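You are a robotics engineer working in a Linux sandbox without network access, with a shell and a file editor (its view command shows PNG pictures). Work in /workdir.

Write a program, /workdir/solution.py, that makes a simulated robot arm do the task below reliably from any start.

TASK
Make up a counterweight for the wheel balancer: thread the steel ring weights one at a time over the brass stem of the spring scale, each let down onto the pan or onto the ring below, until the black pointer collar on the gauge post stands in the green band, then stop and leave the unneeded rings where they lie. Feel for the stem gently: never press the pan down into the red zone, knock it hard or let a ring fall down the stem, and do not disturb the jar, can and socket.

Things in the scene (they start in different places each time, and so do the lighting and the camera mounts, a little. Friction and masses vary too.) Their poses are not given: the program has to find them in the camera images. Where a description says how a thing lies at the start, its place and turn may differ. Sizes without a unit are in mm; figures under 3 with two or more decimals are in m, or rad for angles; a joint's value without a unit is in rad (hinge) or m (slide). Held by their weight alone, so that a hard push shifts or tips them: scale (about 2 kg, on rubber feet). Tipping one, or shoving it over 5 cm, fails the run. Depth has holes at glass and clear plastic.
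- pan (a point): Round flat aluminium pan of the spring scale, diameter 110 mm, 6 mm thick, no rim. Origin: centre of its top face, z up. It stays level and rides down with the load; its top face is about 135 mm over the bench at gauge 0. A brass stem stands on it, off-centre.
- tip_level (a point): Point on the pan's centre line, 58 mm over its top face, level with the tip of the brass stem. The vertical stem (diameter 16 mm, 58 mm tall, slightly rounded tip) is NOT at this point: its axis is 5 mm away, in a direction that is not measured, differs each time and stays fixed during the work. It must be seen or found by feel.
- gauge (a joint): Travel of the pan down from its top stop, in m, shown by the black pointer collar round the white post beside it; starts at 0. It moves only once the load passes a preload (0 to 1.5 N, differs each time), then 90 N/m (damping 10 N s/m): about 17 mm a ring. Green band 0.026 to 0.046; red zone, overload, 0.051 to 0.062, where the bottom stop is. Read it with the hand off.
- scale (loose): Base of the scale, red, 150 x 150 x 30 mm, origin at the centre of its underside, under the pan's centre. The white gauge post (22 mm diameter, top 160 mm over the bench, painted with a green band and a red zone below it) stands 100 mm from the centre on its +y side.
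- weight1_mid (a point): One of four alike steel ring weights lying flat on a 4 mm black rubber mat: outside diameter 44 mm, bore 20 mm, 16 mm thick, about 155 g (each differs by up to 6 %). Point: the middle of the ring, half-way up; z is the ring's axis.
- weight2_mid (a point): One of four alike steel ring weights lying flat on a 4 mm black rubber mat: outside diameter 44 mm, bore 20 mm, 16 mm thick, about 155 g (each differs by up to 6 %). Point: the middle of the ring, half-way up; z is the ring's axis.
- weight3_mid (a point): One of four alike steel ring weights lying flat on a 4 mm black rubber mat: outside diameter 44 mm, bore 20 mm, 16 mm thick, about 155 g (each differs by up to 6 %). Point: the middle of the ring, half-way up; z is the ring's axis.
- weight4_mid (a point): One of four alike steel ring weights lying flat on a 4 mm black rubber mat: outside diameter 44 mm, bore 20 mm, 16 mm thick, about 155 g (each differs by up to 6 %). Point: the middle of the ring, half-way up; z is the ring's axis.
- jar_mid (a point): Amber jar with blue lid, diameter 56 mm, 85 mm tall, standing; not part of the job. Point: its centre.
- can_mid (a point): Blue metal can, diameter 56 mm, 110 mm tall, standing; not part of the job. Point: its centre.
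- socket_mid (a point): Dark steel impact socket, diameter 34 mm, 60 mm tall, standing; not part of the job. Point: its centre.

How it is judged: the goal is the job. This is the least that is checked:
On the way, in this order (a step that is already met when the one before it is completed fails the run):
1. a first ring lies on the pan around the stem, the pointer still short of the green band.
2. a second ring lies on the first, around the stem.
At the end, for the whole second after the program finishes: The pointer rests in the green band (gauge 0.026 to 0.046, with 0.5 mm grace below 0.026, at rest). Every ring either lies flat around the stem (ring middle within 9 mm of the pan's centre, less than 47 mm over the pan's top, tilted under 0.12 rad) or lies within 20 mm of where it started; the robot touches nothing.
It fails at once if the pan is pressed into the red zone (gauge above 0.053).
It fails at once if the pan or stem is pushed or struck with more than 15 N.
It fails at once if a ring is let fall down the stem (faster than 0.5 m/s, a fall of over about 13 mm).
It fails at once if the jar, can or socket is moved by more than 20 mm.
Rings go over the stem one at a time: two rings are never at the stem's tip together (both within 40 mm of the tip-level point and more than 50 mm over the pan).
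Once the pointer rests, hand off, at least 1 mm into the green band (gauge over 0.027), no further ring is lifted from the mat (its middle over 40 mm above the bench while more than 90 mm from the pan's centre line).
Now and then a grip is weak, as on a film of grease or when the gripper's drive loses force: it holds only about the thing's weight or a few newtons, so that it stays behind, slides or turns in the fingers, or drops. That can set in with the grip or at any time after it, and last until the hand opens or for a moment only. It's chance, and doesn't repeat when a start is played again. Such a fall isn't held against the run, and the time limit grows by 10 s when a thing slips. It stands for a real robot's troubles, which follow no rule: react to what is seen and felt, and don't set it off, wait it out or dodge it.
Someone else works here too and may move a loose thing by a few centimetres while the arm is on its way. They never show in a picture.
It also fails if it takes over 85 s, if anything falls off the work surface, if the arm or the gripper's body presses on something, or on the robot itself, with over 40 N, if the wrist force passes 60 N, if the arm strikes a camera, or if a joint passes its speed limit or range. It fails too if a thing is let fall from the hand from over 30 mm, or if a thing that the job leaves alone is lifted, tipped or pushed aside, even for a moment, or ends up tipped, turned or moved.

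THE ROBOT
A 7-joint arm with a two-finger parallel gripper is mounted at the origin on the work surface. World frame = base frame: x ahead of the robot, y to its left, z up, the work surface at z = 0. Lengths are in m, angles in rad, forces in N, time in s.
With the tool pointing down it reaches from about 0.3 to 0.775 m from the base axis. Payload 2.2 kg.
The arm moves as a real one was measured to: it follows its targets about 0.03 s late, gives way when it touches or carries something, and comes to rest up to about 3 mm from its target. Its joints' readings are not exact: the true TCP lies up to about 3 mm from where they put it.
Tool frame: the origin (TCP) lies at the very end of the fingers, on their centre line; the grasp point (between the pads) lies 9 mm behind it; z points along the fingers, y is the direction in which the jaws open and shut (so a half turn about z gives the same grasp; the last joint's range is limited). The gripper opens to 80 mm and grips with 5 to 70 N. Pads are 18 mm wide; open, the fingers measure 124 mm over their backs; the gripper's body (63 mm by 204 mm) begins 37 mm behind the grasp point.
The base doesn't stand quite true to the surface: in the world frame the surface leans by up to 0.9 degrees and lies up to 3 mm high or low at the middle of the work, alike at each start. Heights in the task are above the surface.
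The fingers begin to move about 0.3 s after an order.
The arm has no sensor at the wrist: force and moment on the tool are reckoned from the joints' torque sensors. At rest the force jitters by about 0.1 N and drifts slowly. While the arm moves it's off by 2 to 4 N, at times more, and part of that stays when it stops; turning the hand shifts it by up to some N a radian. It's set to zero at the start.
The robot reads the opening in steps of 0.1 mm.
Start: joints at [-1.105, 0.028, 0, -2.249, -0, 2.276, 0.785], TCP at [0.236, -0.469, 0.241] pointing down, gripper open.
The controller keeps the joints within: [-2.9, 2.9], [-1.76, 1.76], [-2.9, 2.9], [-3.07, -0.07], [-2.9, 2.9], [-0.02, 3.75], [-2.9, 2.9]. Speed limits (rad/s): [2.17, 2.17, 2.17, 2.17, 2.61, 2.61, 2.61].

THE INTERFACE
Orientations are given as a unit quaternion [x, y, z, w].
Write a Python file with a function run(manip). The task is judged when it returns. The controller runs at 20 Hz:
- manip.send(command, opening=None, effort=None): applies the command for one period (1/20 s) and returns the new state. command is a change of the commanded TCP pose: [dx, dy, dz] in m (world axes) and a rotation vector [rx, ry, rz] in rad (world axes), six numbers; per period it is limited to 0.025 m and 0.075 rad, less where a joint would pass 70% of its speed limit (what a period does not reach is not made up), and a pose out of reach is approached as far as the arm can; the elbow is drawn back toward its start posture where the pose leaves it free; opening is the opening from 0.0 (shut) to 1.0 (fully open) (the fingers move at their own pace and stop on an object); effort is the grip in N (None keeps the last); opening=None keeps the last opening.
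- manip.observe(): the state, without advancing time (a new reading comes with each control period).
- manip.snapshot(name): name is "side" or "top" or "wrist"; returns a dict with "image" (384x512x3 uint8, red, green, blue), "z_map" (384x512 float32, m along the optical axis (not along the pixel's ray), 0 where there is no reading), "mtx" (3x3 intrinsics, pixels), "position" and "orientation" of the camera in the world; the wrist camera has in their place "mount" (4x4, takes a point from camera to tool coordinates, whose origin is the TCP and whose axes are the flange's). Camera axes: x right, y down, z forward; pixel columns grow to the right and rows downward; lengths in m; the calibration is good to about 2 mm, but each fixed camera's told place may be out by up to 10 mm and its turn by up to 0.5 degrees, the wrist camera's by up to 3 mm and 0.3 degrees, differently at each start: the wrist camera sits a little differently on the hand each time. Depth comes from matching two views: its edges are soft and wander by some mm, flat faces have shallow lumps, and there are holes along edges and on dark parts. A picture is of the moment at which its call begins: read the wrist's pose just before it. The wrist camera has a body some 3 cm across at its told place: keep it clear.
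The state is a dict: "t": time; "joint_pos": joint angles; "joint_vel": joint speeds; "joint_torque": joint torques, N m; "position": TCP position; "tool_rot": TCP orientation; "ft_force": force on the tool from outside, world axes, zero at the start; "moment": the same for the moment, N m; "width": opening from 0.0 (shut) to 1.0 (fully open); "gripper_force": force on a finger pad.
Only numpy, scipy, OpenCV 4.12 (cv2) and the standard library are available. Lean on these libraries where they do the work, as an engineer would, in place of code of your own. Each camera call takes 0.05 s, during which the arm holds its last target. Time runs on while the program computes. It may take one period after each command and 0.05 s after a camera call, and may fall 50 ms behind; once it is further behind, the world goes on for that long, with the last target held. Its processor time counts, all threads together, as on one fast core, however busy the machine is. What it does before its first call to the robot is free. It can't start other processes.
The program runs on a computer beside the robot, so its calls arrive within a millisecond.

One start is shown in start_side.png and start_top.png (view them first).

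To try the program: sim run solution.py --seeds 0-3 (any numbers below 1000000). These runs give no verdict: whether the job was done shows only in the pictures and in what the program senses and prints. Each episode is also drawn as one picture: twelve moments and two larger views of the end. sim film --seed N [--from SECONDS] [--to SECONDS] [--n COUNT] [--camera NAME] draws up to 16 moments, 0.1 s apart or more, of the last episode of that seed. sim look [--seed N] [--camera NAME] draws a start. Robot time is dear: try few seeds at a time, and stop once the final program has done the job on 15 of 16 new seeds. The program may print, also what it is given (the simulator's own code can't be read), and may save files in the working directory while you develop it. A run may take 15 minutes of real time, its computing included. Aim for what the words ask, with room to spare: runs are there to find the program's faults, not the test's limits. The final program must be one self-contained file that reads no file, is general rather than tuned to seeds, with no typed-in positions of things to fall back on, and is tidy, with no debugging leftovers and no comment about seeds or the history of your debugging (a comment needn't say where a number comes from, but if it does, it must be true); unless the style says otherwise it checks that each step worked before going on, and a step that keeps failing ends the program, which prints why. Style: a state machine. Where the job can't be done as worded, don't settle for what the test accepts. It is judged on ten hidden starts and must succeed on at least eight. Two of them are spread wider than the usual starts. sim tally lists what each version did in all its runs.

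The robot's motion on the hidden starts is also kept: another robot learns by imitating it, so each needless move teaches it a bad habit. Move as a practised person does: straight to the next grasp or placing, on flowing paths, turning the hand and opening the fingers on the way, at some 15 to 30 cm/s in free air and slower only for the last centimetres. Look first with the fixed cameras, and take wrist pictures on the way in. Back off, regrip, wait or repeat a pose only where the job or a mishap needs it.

View /workdir/start_side.png

View /workdir/start_top.png

```bash
cd /workdir; ls -la; sim --help; sim run --help; nproc; python3 -c "import matplotlib; print(1)"
```

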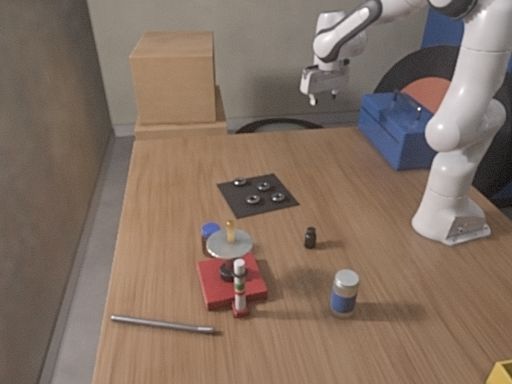

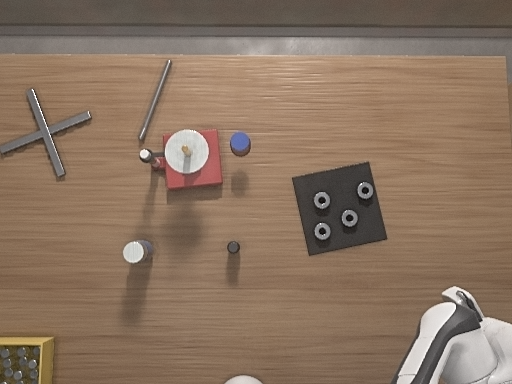

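```text
total 528
drwxr-xr-x  3 agent agent   4096 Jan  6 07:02 .
drwxr-xr-x 23 root  root    4096 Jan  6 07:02 ..
drwxr-xr-x  2 agent agent   4096 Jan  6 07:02 pics
-rw-r--r--  1 agent agent 266776 Jan  1  1970 start_side.png
-rw-r--r--  1 agent agent 254366 Jan  1  1970 start_top.png
usage: sim [-h] {run,look,film,tally} ...

positional arguments:
  {run,look,film,tally}

options:
  -h, --help            show this help message and exit
usage: sim run [-h] [--seeds SEEDS] [--film] program

positional arguments:
  program

options:
  -h, --help     show this help message and exit
  --seeds SEEDS
  --film
4
Traceback (most recent call last):
  File "<string>", line 1, in <module>
    import matplotlib; print(1)
    ^^^^^^^^^^^^^^^^^
ModuleNotFoundError: No module named 'matplotlib'
```

```bash
cd /workdir; mkdir -p data; cat > probe0.py <<'E'
import pickle, numpy as np, os, time
def run(manip):
    s=manip.observe()
    d={'s':s}
    for n in ('top','side','wrist'):
        d[n]=manip.snapshot(n)
    i=len([f for f in os.listdir('data') if f.startswith('st')])
    pickle.dump(d,open('data/st%d_%d.pkl'%(i,int(time.time()*1000)%100000),'wb'))
    np.set_printoptions(precision=4,suppress=True)
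    print(s)
    for n in ('top','side','wrist'):
        print(n,{k:v for k,v in d[n].items() if k not in('image','z_map')})
E
sim run probe0.py --seeds 0-7; ls data pics; sim look --help; sim film --help
```

```text
seed 0: ran (1.45 s)
  peaks (forces smoothed over 0.04 s; joint_speed as a share of its limit): {'wrist_N': 0.06, 'joint_speed': 0.0}
  printed:
    {'t': 0.0, 'joint_pos': array([-1.1051,  0.0277,  0.0001, -2.2503,  0.    ,  2.2761,  0.7855]), 'joint_vel': array([-0.002 , -0.0009, -0.0016, -0.0006,  0.0008,  0.0033,  0.0006]), 'joint_torque': array([ -0.3401, -29.943 ,  -0.2522,  21.7667,   0.4748,   2.5708,
             0.1267]), 'position': array([ 0.2355, -0.4684,  0.2404]), 'tool_rot': array([ 0.8512, -0.5248, -0.0008, -0.0005]), 'ft_force': array([0., 0., 0.]), 'moment': array([-0.0033, -0.0022, -0.005 ]), 'gripper_force': 0.0, 'width': 1.0005714285714284}
    top {'mtx': array([[460.4269,   0.    , 256.4088],
           [  0.    , 460.4269, 182.8336],
           [  0.    ,   0.    ,   1.    ]]), 'position': array([ 0.4106, -0.0448,  1.266 ]), 'orientation': array([-0.7021,  0.7093, -0.0443,  0.0435])}
    side {'mtx': array([[418.8467,   0.    , 260.0724],
           [  0.    , 418.8467, 201.0001],
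           [  0.    ,   0.    ,   1.    ]]), 'position': array([0.6868, 0.8922, 0.7678]), 'orientation': array([ 0.0581,  0.8814, -0.4674, -0.0362])}
    wrist {'mtx': array([[405.9453,   0.    , 252.3471],
           [  0.    , 405.9453, 185.2939],
           [  0.    ,   0.    ,   1.    ]]), 'mount': array([[-0.    , -0.9456, -0.3253,  0.0699],
           [ 1.    , -0.    ,  0.    , -0.0143],
           [-0.    , -0.3253,  0.9456, -0.0921],
           [ 0.    ,  0.    ,  0.    ,  1.    ]])}
seed 1: ran (1.45 s)
  peaks (forces smoothed over 0.04 s; joint_speed as a share of its limit): {'wrist_N': 0.06, 'joint_speed': 0.0}
  printed:
    {'t': 0.0, 'joint_pos': array([-1.1051,  0.0278,  0.0001, -2.2503,  0.    ,  2.2762,  0.7854]), 'joint_vel': array([-0.0017, -0.0002,  0.0022,  0.0011,  0.001 ,  0.0018,  0.0011]), 'joint_torque': array([ -0.3345, -29.9014,  -0.2322,  21.8162,   0.5119,   2.5868,
             0.1261]), 'position': array([ 0.2355, -0.4684,  0.2404]), 'tool_rot': array([ 0.8512, -0.5248, -0.0008, -0.0005]), 'ft_force': array([0., 0., 0.]), 'moment': array([ 0.005 , -0.0114,  0.0034]), 'gripper_force': 0.0, 'width': 1.0005714285714284}
    top {'mtx': array([[460.4269,   0.    , 256.4088],
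           [  0.    , 460.4269, 182.8336],
           [  0.    ,   0.    ,   1.    ]]), 'position': array([ 0.388 , -0.0328,  1.2836]), 'orientation': array([-0.6983,  0.7127, -0.0452,  0.0494])}
    side {'mtx': array([[418.8467,   0.    , 260.0724],
           [  0.    , 418.8467, 201.0001],
           [  0.    ,   0.    ,   1.    ]]), 'position': array([0.6863, 0.9061, 0.7827]), 'orientation': array([ 0.0801,  0.8811, -0.4653, -0.0264])}
    wrist {'mtx': array([[405.9453,   0.    , 252.3471],
           [  0.    , 405.9453, 185.2939],
           [  0.    ,   0.    ,   1.    ]]), 'mount': array([[-0.    , -0.9456, -0.3253,  0.0699],
           [ 1.    , -0.    ,  0.    , -0.0143],
           [-0.    , -0.3253,  0.9456, -0.0921],
           [ 0.    ,  0.    ,  0.    ,  1.    ]])}
seed 2: ran (1.45 s)
  peaks (forces smoothed over 0.04 s; joint_speed as a share of its limit): {'wrist_N': 0.06, 'joint_speed': 0.0}
  printed:
    {'t': 0.0, 'joint_pos': array([-1.1051,  0.0278,  0.0001, -2.2503,  0.    ,  2.2762,  0.7854]), 'joint_vel': array([ 0.0012,  0.0006,  0.0012, -0.002 ,  0.0008,  0.0008,  0.0005]), 'joint_torque': array([ -0.3409, -29.9396,  -0.2943,  21.7663,   0.4862,   2.5737,
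             0.0818]), 'position': array([ 0.2355, -0.4684,  0.2404]), 'tool_rot': array([ 0.8512, -0.5248, -0.0008, -0.0005]), 'ft_force': array([0., 0., 0.]), 'moment': array([ 0.0012,  0.0065, -0.0036]), 'gripper_force': 0.0, 'width': 1.0005714285714284}
    top {'mtx': array([[460.4269,   0.    , 256.4088],
           [  0.    , 460.4269, 182.8336],
           [  0.    ,   0.    ,   1.    ]]), 'position': array([ 0.4028, -0.0177,  1.2936]), 'orientation': array([ 0.7109, -0.7002,  0.0546, -0.0379])}
    side {'mtx': array([[418.8467,   0.    , 260.0724],
           [  0.    , 418.8467, 201.0001],
           [  0.    ,   0.    ,   1.    ]]), 'position': array([0.6834, 0.9125, 0.8052]), 'orientation': array([ 0.0571,  0.8857, -0.4601, -0.0243])}
    wrist {'mtx': array([[405.9453,   0.    , 252.3471],
           [  0.    , 405.9453, 185.2939],
           [  0.    ,   0.    ,   1.    ]]), 'mount': array([[-0.    , -0.9456, -0.3253,  0.0699],
           [ 1.    , -0.    ,  0.    , -0.0143],
           [-0.    , -0.3253,  0.9456, -0.0921],
           [ 0.    ,  0.    ,  0.    ,  1.    ]])}
seed 3: ran (1.45 s)
  peaks (forces smoothed over 0.04 s; joint_speed as a share of its limit): {'wrist_N': 0.06, 'joint_speed': 0.0}
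  printed:
    {'t': 0.0, 'joint_pos': array([-1.1051,  0.0278,  0.0001, -2.2503,  0.0001,  2.2762,  0.7854]), 'joint_vel': array([ 0.0002,  0.001 , -0.0003, -0.0016, -0.0002, -0.0009,  0.0003]), 'joint_torque': array([ -0.2986, -29.9219,  -0.2726,  21.7283,   0.4851,   2.5978,
             0.1348]), 'position': array([ 0.2355, -0.4685,  0.2404]), 'tool_rot': array([ 0.8512, -0.5249, -0.0008, -0.0005]), 'ft_force': array([0., 0., 0.]), 'moment': array([-0.0033, -0.0046, -0.007 ]), 'gripper_force': 0.0, 'width': 1.0005714285714284}
    top {'mtx': array([[460.4269,   0.    , 256.4088],
           [  0.    , 460.4269, 182.8336],
           [  0.    ,   0.    ,   1.    ]]), 'position': array([ 0.4154, -0.0343,  1.2938]), 'orientation': array([ 0.7144, -0.698 ,  0.0322, -0.0378])}
    side {'mtx': array([[418.8467,   0.    , 260.0724],
           [  0.    , 418.8467, 201.0001],
           [  0.    ,   0.    ,   1.    ]]), 'position': array([0.6662, 0.9199, 0.7702]), 'orientation': array([ 0.0615,  0.8739, -0.4813, -0.0307])}
    wrist {'mtx': array([[405.9453,   0.    , 252.3471],
           [  0.    , 405.9453, 185.2939],
           [  0.    ,   0.    ,   1.    ]]), 'mount': array([[-0.    , -0.9456, -0.3253,  0.0699],
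           [ 1.    , -0.    ,  0.    , -0.0143],
           [-0.    , -0.3253,  0.9456, -0.0921],
           [ 0.    ,  0.    ,  0.    ,  1.    ]])}
seed 4: ran (1.45 s)
  peaks (forces smoothed over 0.04 s; joint_speed as a share of its limit): {'wrist_N': 0.06, 'joint_speed': 0.0}
  printed:
    {'t': 0.0, 'joint_pos': array([-1.1051,  0.0278,  0.0001, -2.2503,  0.0001,  2.2762,  0.7854]), 'joint_vel': array([-0.0006, -0.001 , -0.0008, -0.0001,  0.0006, -0.0001,  0.0003]), 'joint_torque': array([ -0.3259, -29.9733,  -0.2878,  21.7739,   0.4662,   2.6284,
             0.0717]), 'position': array([ 0.2355, -0.4685,  0.2404]), 'tool_rot': array([ 0.8512, -0.5248, -0.0008, -0.0005]), 'ft_force': array([0., 0., 0.]), 'moment': array([ 0.013 , -0.0094,  0.014 ]), 'gripper_force': 0.0, 'width': 1.0005714285714284}
    top {'mtx': array([[460.4269,   0.    , 256.4088],
           [  0.    , 460.4269, 182.8336],
           [  0.    ,   0.    ,   1.    ]]), 'position': array([ 0.3898, -0.0465,  1.2852]), 'orientation': array([ 0.7084, -0.7025,  0.0423, -0.0541])}
    side {'mtx': array([[418.8467,   0.    , 260.0724],
           [  0.    , 418.8467, 201.0001],
           [  0.    ,   0.    ,   1.    ]]), 'position': array([0.7016, 0.8776, 0.7975]), 'orientation': array([ 0.0822,  0.8828, -0.4607, -0.0416])}
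    wrist {'mtx': array([[405.9453,   0.    , 252.3471],
           [  0.    , 405.9453, 185.2939],
           [  0.    ,   0.    ,   1.    ]]), 'mount': array([[-0.    , -0.9456, -0.3253,  0.0699],
           [ 1.    , -0.    ,  0.    , -0.0143],
           [-0.    , -0.3253,  0.9456, -0.0921],
           [ 0.    ,  0.    ,  0.    ,  1.    ]])}
seed 5: ran (1.45 s)
  peaks (forces smoothed over 0.04 s; joint_speed as a share of its limit): {'wrist_N': 0.06, 'joint_speed': 0.0}
  printed:
    {'t': 0.0, 'joint_pos': array([-1.1051,  0.0277,  0.0001, -2.2504,  0.0001,  2.2761,  0.7854]), 'joint_vel': array([-0.001 , -0.0018,  0.0007, -0.0006,  0.0007, -0.0022, -0.0009]), 'joint_torque': array([ -0.3086, -29.9834,  -0.2497,  21.7091,   0.4587,   2.5633,
             0.1437]), 'position': array([ 0.2355, -0.4684,  0.2404]), 'tool_rot': array([ 0.8512, -0.5248, -0.0008, -0.0005]), 'ft_force': array([0., 0., 0.]), 'moment': array([-0.0011,  0.003 ,  0.0047]), 'gripper_force': 0.0, 'width': 1.0005714285714284}
    top {'mtx': array([[460.4269,   0.    , 256.4088],
           [  0.    , 460.4269, 182.8336],
           [  0.    ,   0.    ,   1.    ]]), 'position': array([ 0.4001, -0.0222,  1.2742]), 'orientation': array([-0.6994,  0.7121, -0.0486,  0.0366])}
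    side {'mtx': array([[418.8467,   0.    , 260.0724],
           [  0.    , 418.8467, 201.0001],
           [  0.    ,   0.    ,   1.    ]]), 'position': array([0.667 , 0.9024, 0.7902]), 'orientation': array([ 0.0754,  0.8789, -0.4705, -0.0213])}
    wrist {'mtx': array([[405.9453,   0.    , 252.3471],
           [  0.    , 405.9453, 185.2939],
           [  0.    ,   0.    ,   1.    ]]), 'mount': array([[-0.    , -0.9456, -0.3253,  0.0699],
           [ 1.    , -0.    ,  0.    , -0.0143],
           [-0.    , -0.3253,  0.9456, -0.0921],
           [ 0.    ,  0.    ,  0.    ,  1.    ]])}
seed 6: ran (1.45 s)
  peaks (forces smoothed over 0.04 s; joint_speed as a share of its limit): {'wrist_N': 0.06, 'joint_speed': 0.0}
  printed:
    {'t': 0.0, 'joint_pos': array([-1.1051,  0.0277,  0.0001, -2.2503,  0.    ,  2.2762,  0.7854]), 'joint_vel': array([ 0.0001, -0.0011, -0.0006,  0.    ,  0.0002, -0.0002,  0.0004]), 'joint_torque': array([ -0.2907, -29.9036,  -0.2504,  21.7742,   0.4403,   2.595 ,
             0.0971]), 'position': array([ 0.2355, -0.4685,  0.2404]), 'tool_rot': array([ 0.8512, -0.5248, -0.0008, -0.0005]), 'ft_force': array([0., 0., 0.]), 'moment': array([0.0057, 0.0021, 0.0027]), 'gripper_force': 0.0, 'width': 1.0005714285714284}
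    top {'mtx': array([[460.4269,   0.    , 256.4088],
           [  0.    , 460.4269, 182.8336],
           [  0.    ,   0.    ,   1.    ]]), 'position': array([ 0.4254, -0.0472,  1.2798]), 'orientation': array([ 0.7111, -0.7009,  0.0399, -0.0377])}
    side {'mtx': array([[418.8467,   0.    , 260.0724],
           [  0.    , 418.8467, 201.0001],
           [  0.    ,   0.    ,   1.    ]]), 'position': array([0.6851, 0.8965, 0.7842]), 'orientation': array([ 0.0672,  0.8775, -0.4732, -0.0398])}
    wrist {'mtx': array([[405.9453,   0.    , 252.3471],
           [  0.    , 405.9453, 185.2939],
           [  0.    ,   0.    ,   1.    ]]), 'mount': array([[-0.    , -0.9456, -0.3253,  0.0699],
           [ 1.    , -0.    ,  0.    , -0.0143],
           [-0.    , -0.3253,  0.9456, -0.0921],
           [ 0.    ,  0.    ,  0.    ,  1.    ]])}
seed 7: ran (1.45 s)
  peaks (forces smoothed over 0.04 s; joint_speed as a share of its limit): {'wrist_N': 0.06, 'joint_speed': 0.0}
  printed:
    {'t': 0.0, 'joint_pos': array([-1.1051,  0.0278,  0.0001, -2.2504,  0.0001,  2.2761,  0.7854]), 'joint_vel': array([ 0.0001,  0.0001,  0.0017, -0.0017,  0.0006,  0.0011, -0.0005]), 'joint_torque': array([ -0.2548, -29.9685,  -0.3195,  21.8127,   0.4632,   2.5261,
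             0.1298]), 'position': array([ 0.2355, -0.4684,  0.2404]), 'tool_rot': array([ 0.8512, -0.5248, -0.0008, -0.0005]), 'ft_force': array([0., 0., 0.]), 'moment': array([-0.007 ,  0.0047,  0.0127]), 'gripper_force': 0.0, 'width': 1.0005714285714284}
    top {'mtx': array([[460.4269,   0.    , 256.4088],
           [  0.    , 460.4269, 182.8336],
           [  0.    ,   0.    ,   1.    ]]), 'position': array([ 0.3839, -0.0443,  1.2686]), 'orientation': array([ 0.7161, -0.6944,  0.0441, -0.0554])}
    side {'mtx': array([[418.8467,   0.    , 260.0724],
           [  0.    , 418.8467, 201.0001],
           [  0.    ,   0.    ,   1.    ]]), 'position': array([0.6671, 0.8902, 0.7905]), 'orientation': array([ 0.0812,  0.8866, -0.4549, -0.0224])}
    wrist {'mtx': array([[405.9453,   0.    , 252.3471],
           [  0.    , 405.9453, 185.2939],
           [  0.    ,   0.    ,   1.    ]]), 'mount': array([[-0.    , -0.9456, -0.3253,  0.0699],
           [ 1.    , -0.    ,  0.    , -0.0143],
           [-0.    , -0.3253,  0.9456, -0.0921],
           [ 0.    ,  0.    ,  0.    ,  1.    ]])}
8 run
data:
st0_89385.pkl
st1_89386.pkl
st2_89395.pkl
st3_89400.pkl
st4_92752.pkl
st5_93001.pkl
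st6_93075.pkl
st7_93090.pkl

pics:
usage: sim look [-h] [--seed SEED] [--camera CAMERA]

options:
  -h, --help       show this help message and exit
  --seed SEED
  --camera CAMERA
usage: sim film [-h] [--seed SEED] [--from START] [--to STOP] [--n N]
                [--camera CAMERA]

options:
  -h, --help       show this help message and exit
  --seed SEED
  --from START
  --to STOP
  --n N
  --camera CAMERA
```

```bash
cd /workdir; cat > v.py <<'E'
import pickle,glob,cv2,numpy as np
D=[pickle.load(open(f,'rb')) for f in sorted(glob.glob('data/st*'))]
for n in('top','side'):
    ims=[d[n]['image'][...,::-1] for d in D]
    cv2.imwrite('m_%s.png'%n,np.vstack([np.hstack(ims[i:i+3] if i<6 else ims[6:8]+[D[0]['wrist']['image'][...,::-1]]) for i in (0,3,6)]))
d=D[0]
o=[]
for n in('top','side','wrist'):
    z=d[n]['z_map']; lo,hi=np.percentile(z[z>0],[2,90])
    c=cv2.applyColorMap(np.clip((z-lo)/(hi-lo)*255,0,255).astype('u1'),cv2.COLORMAP_TURBO);c[z==0]=0
    o.append(np.vstack([d[n]['image'][...,::-1],c]))
cv2.imwrite('m_d.png',np.hstack(o))
E
python3 v.py
```

View /workdir/m_top.png

View /workdir/m_side.png

View /workdir/m_d.png

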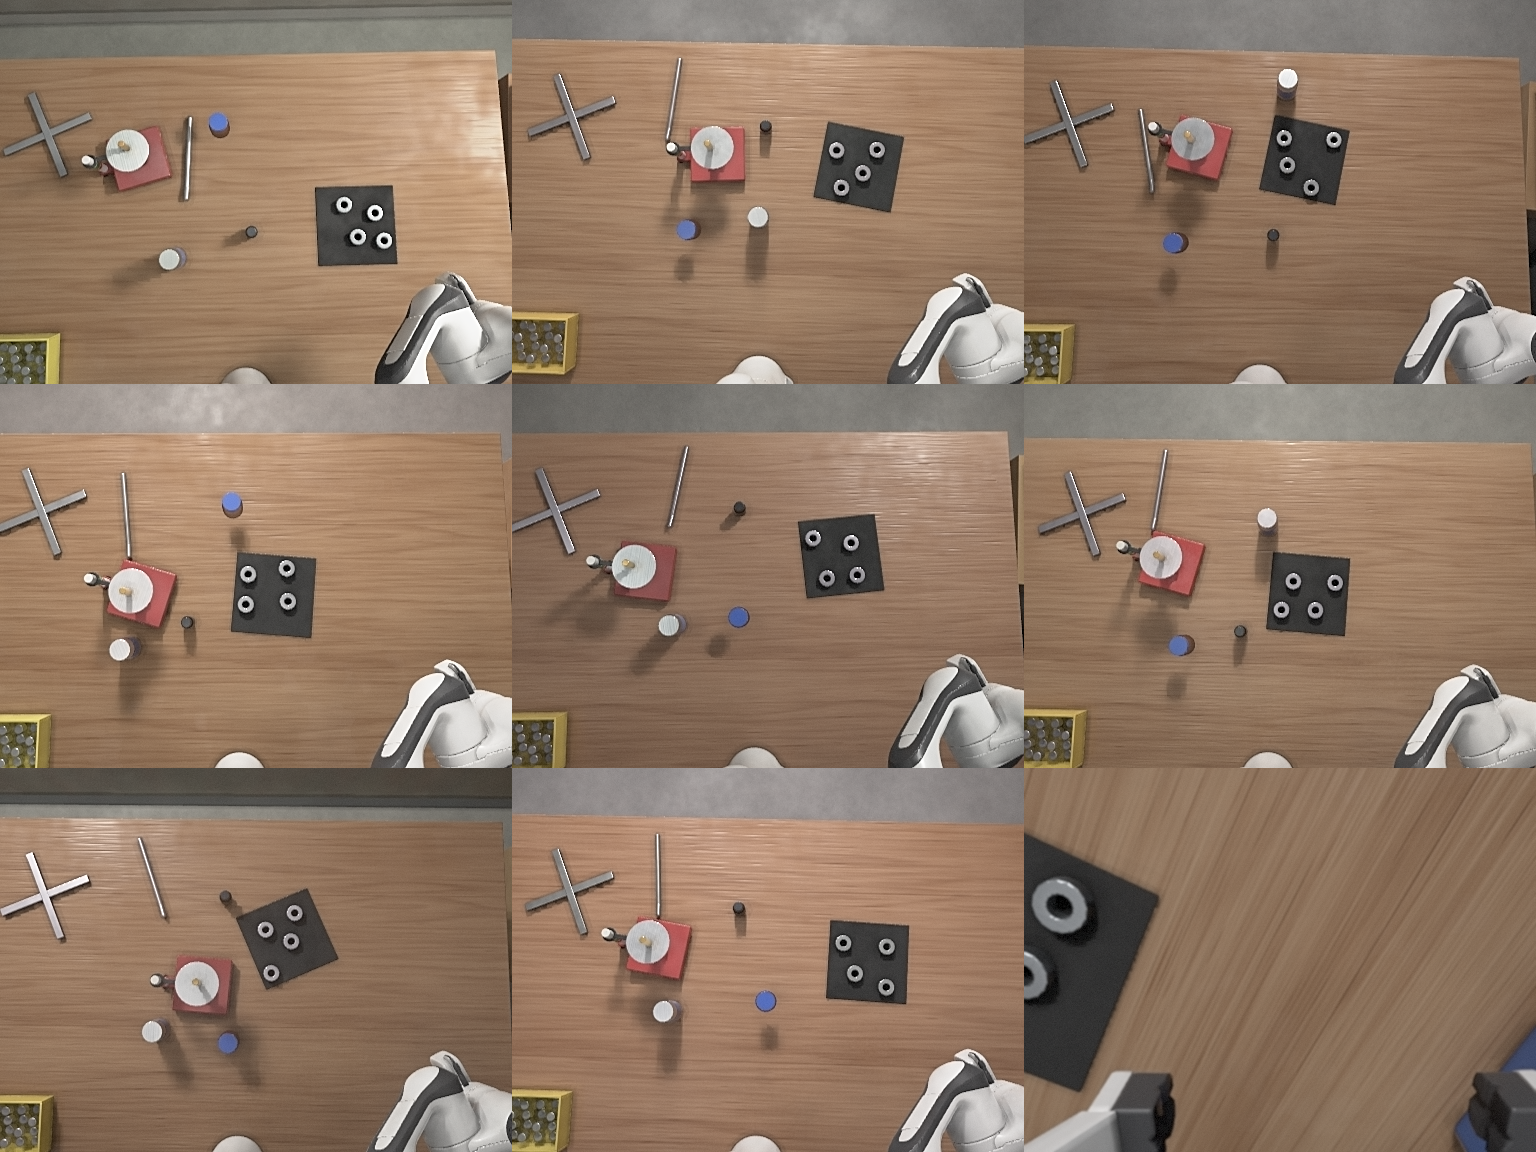

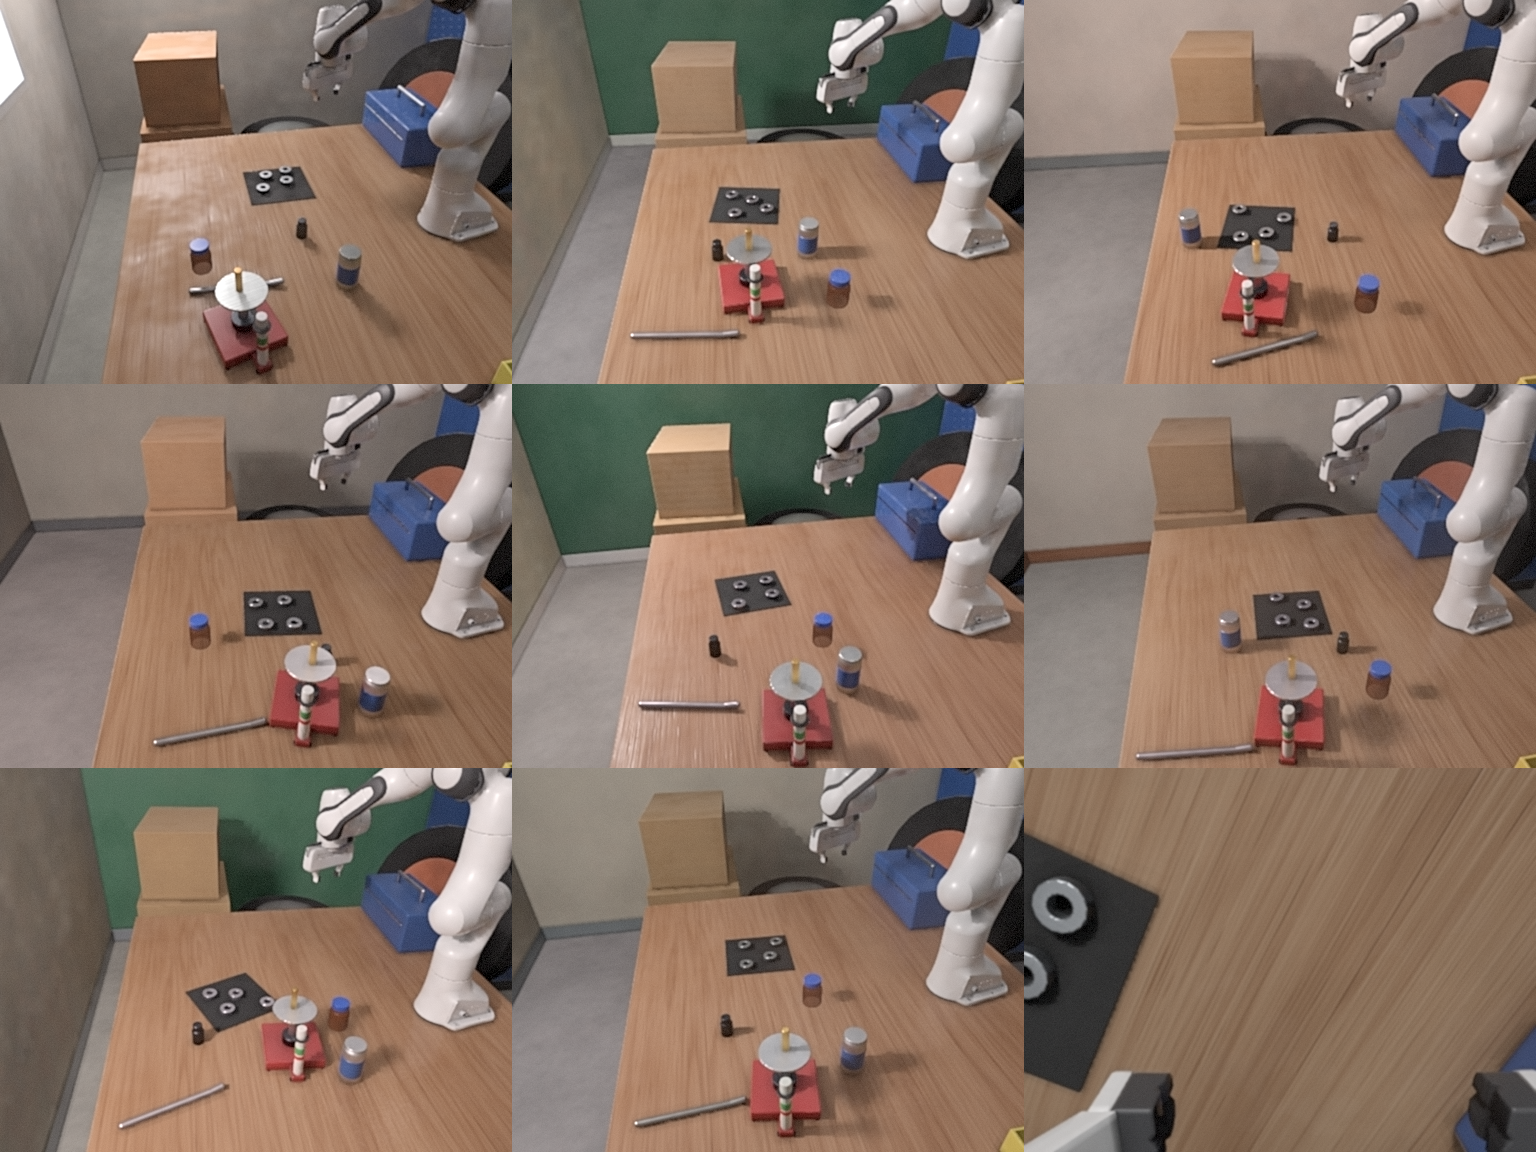

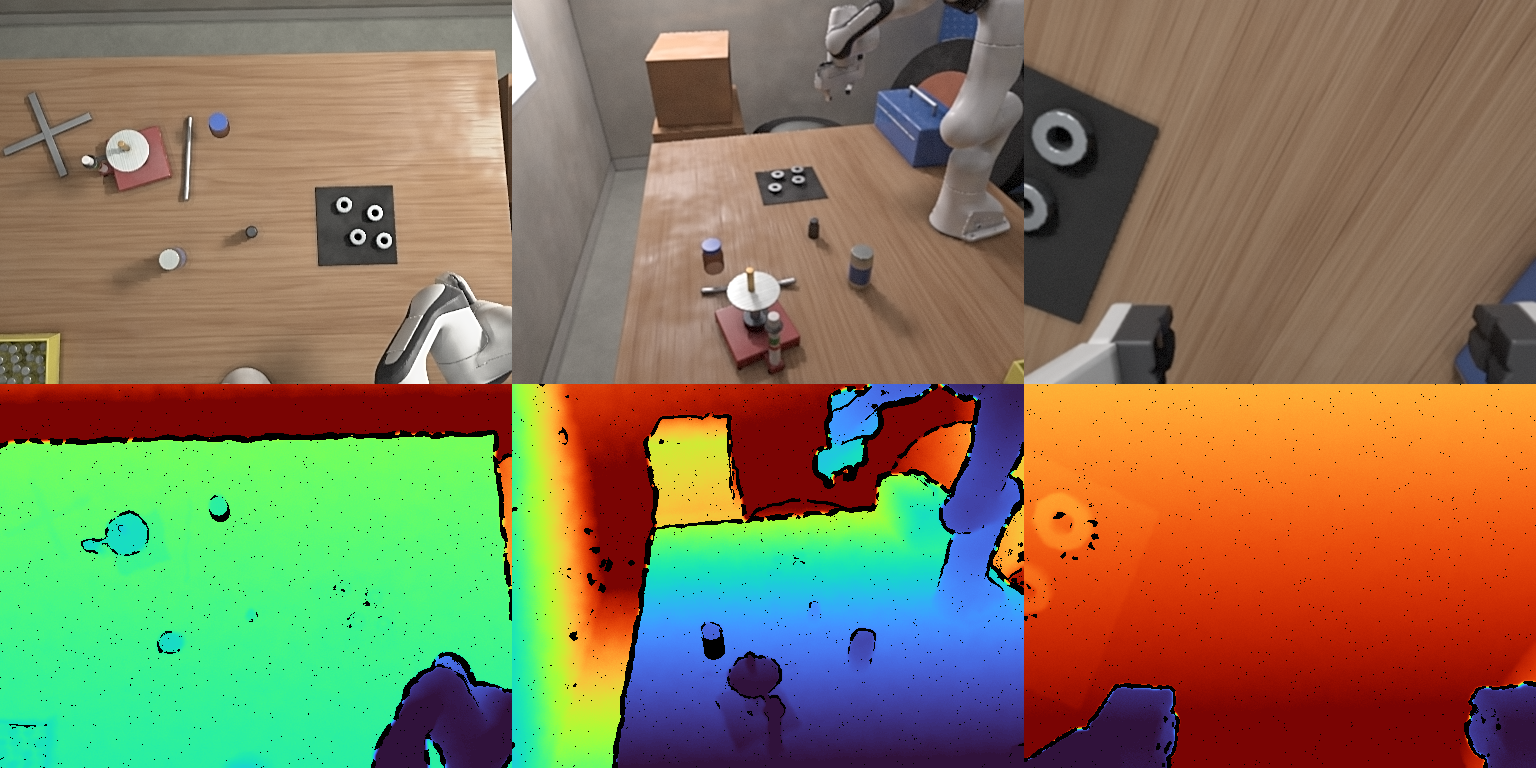

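```bash
cd /workdir; cat > v2.py <<'E'
import pickle,glob,cv2,numpy as np
from scipy.spatial.transform import Rotation as R
np.set_printoptions(precision=4,suppress=True,linewidth=150)
D=[pickle.load(open(f,'rb')) for f in sorted(glob.glob('data/st*'))]
def cloud(s,Rm,p):
    z=s['z_map'];K=s['mtx'];v,u=np.mgrid[:384,:512]
    P=np.stack([(u-K[0,2])/K[0,0]*z,(v-K[1,2])/K[1,1]*z,z],-1)
    return P@Rm.T+p
def col(h,lo,hi,ok):
    c=cv2.applyColorMap(np.clip((h-lo)/(hi-lo)*255,0,255).astype('u1'),cv2.COLORMAP_TURBO);c[~ok]=0;return c
ims=[];fs=[]
for d in D:
    out=[]
    for n in('top','side','wrist'):
        s=d[n]
        if n=='wrist':
            Rt=R.from_quat(d['s']['tool_rot']).as_matrix();M=s['mount'];P=cloud(s,Rt@M[:3,:3],Rt@M[:3,3]+d['s']['position'])
        else: P=cloud(s,R.from_quat(s['orientation']).as_matrix(),s['position'])
        ok=s['z_map']>0
        m=ok&(abs(P[...,2])<.03)&(P[...,0]>.2)&(P[...,0]<.8)&(abs(P[...,1])<(.5 if n!='wrist' else 2))
        for i in range(4):
            A=np.c_[P[m][:,0]-.5,P[m][:,1],np.ones(m.sum())];c=np.linalg.lstsq(A,P[m][:,2],rcond=None)[0]
            h=P[...,2]-(c[0]*(P[...,0]-.5)+c[1]*P[...,1]+c[2]);m&=abs(h)<2.5*h[m].std()
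        out+=list(c)+[h[m].std()]
        if len(ims)<3: ims.append(col(h,-.01,.03,ok))
    print(np.array(out))
    s=d['wrist'];M=s['mount'];P=cloud(s,M[:3,:3],M[:3,3])
    fs.append(np.vstack([s['image'][270:,:,::-1],col(P[...,0],-.02,.02,s['z_map']>0)[270:]]))
cv2.imwrite('m_d.png',np.vstack([np.hstack(ims)]+[np.hstack((fs+fs)[i:i+3]) for i in(0,3,6)]))
E
python3 v2.py
```

View /workdir/m_d.png

```text
[ 0.0079  0.0083 -0.0051  0.0033  0.0061 -0.0004 -0.0083  0.0025  0.021   0.0038  0.0012  0.0015]
[ 0.0108 -0.0051  0.0071  0.0032  0.0123 -0.0071  0.0016  0.0024  0.0122  0.     -0.0017  0.0007]
[ 0.0166  0.0025  0.0046  0.0032  0.02    0.0055 -0.0088  0.0027  0.0085 -0.0039 -0.0056  0.0007]
[ 0.0099  0.003   0.0027  0.0032  0.0029  0.0051 -0.006   0.0025  0.0143  0.0002 -0.0016  0.0007]
[ 0.0112  0.0012 -0.0027  0.0031  0.0127  0.0057 -0.0052  0.0026  0.0104 -0.0029 -0.005   0.0007]
[ 0.0087  0.0019 -0.0134  0.0034  0.0069  0.0059 -0.0071  0.0026  0.0113 -0.0007 -0.0062  0.0007]
[ 0.0141 -0.0056  0.002   0.0032  0.0177  0.     -0.0021  0.0025  0.0115 -0.0006 -0.0012  0.0007]
[ 0.0177 -0.0004 -0.0019  0.0032  0.0106  0.0013 -0.0027  0.0024  0.0085  0.0002 -0.0039  0.0007]
```

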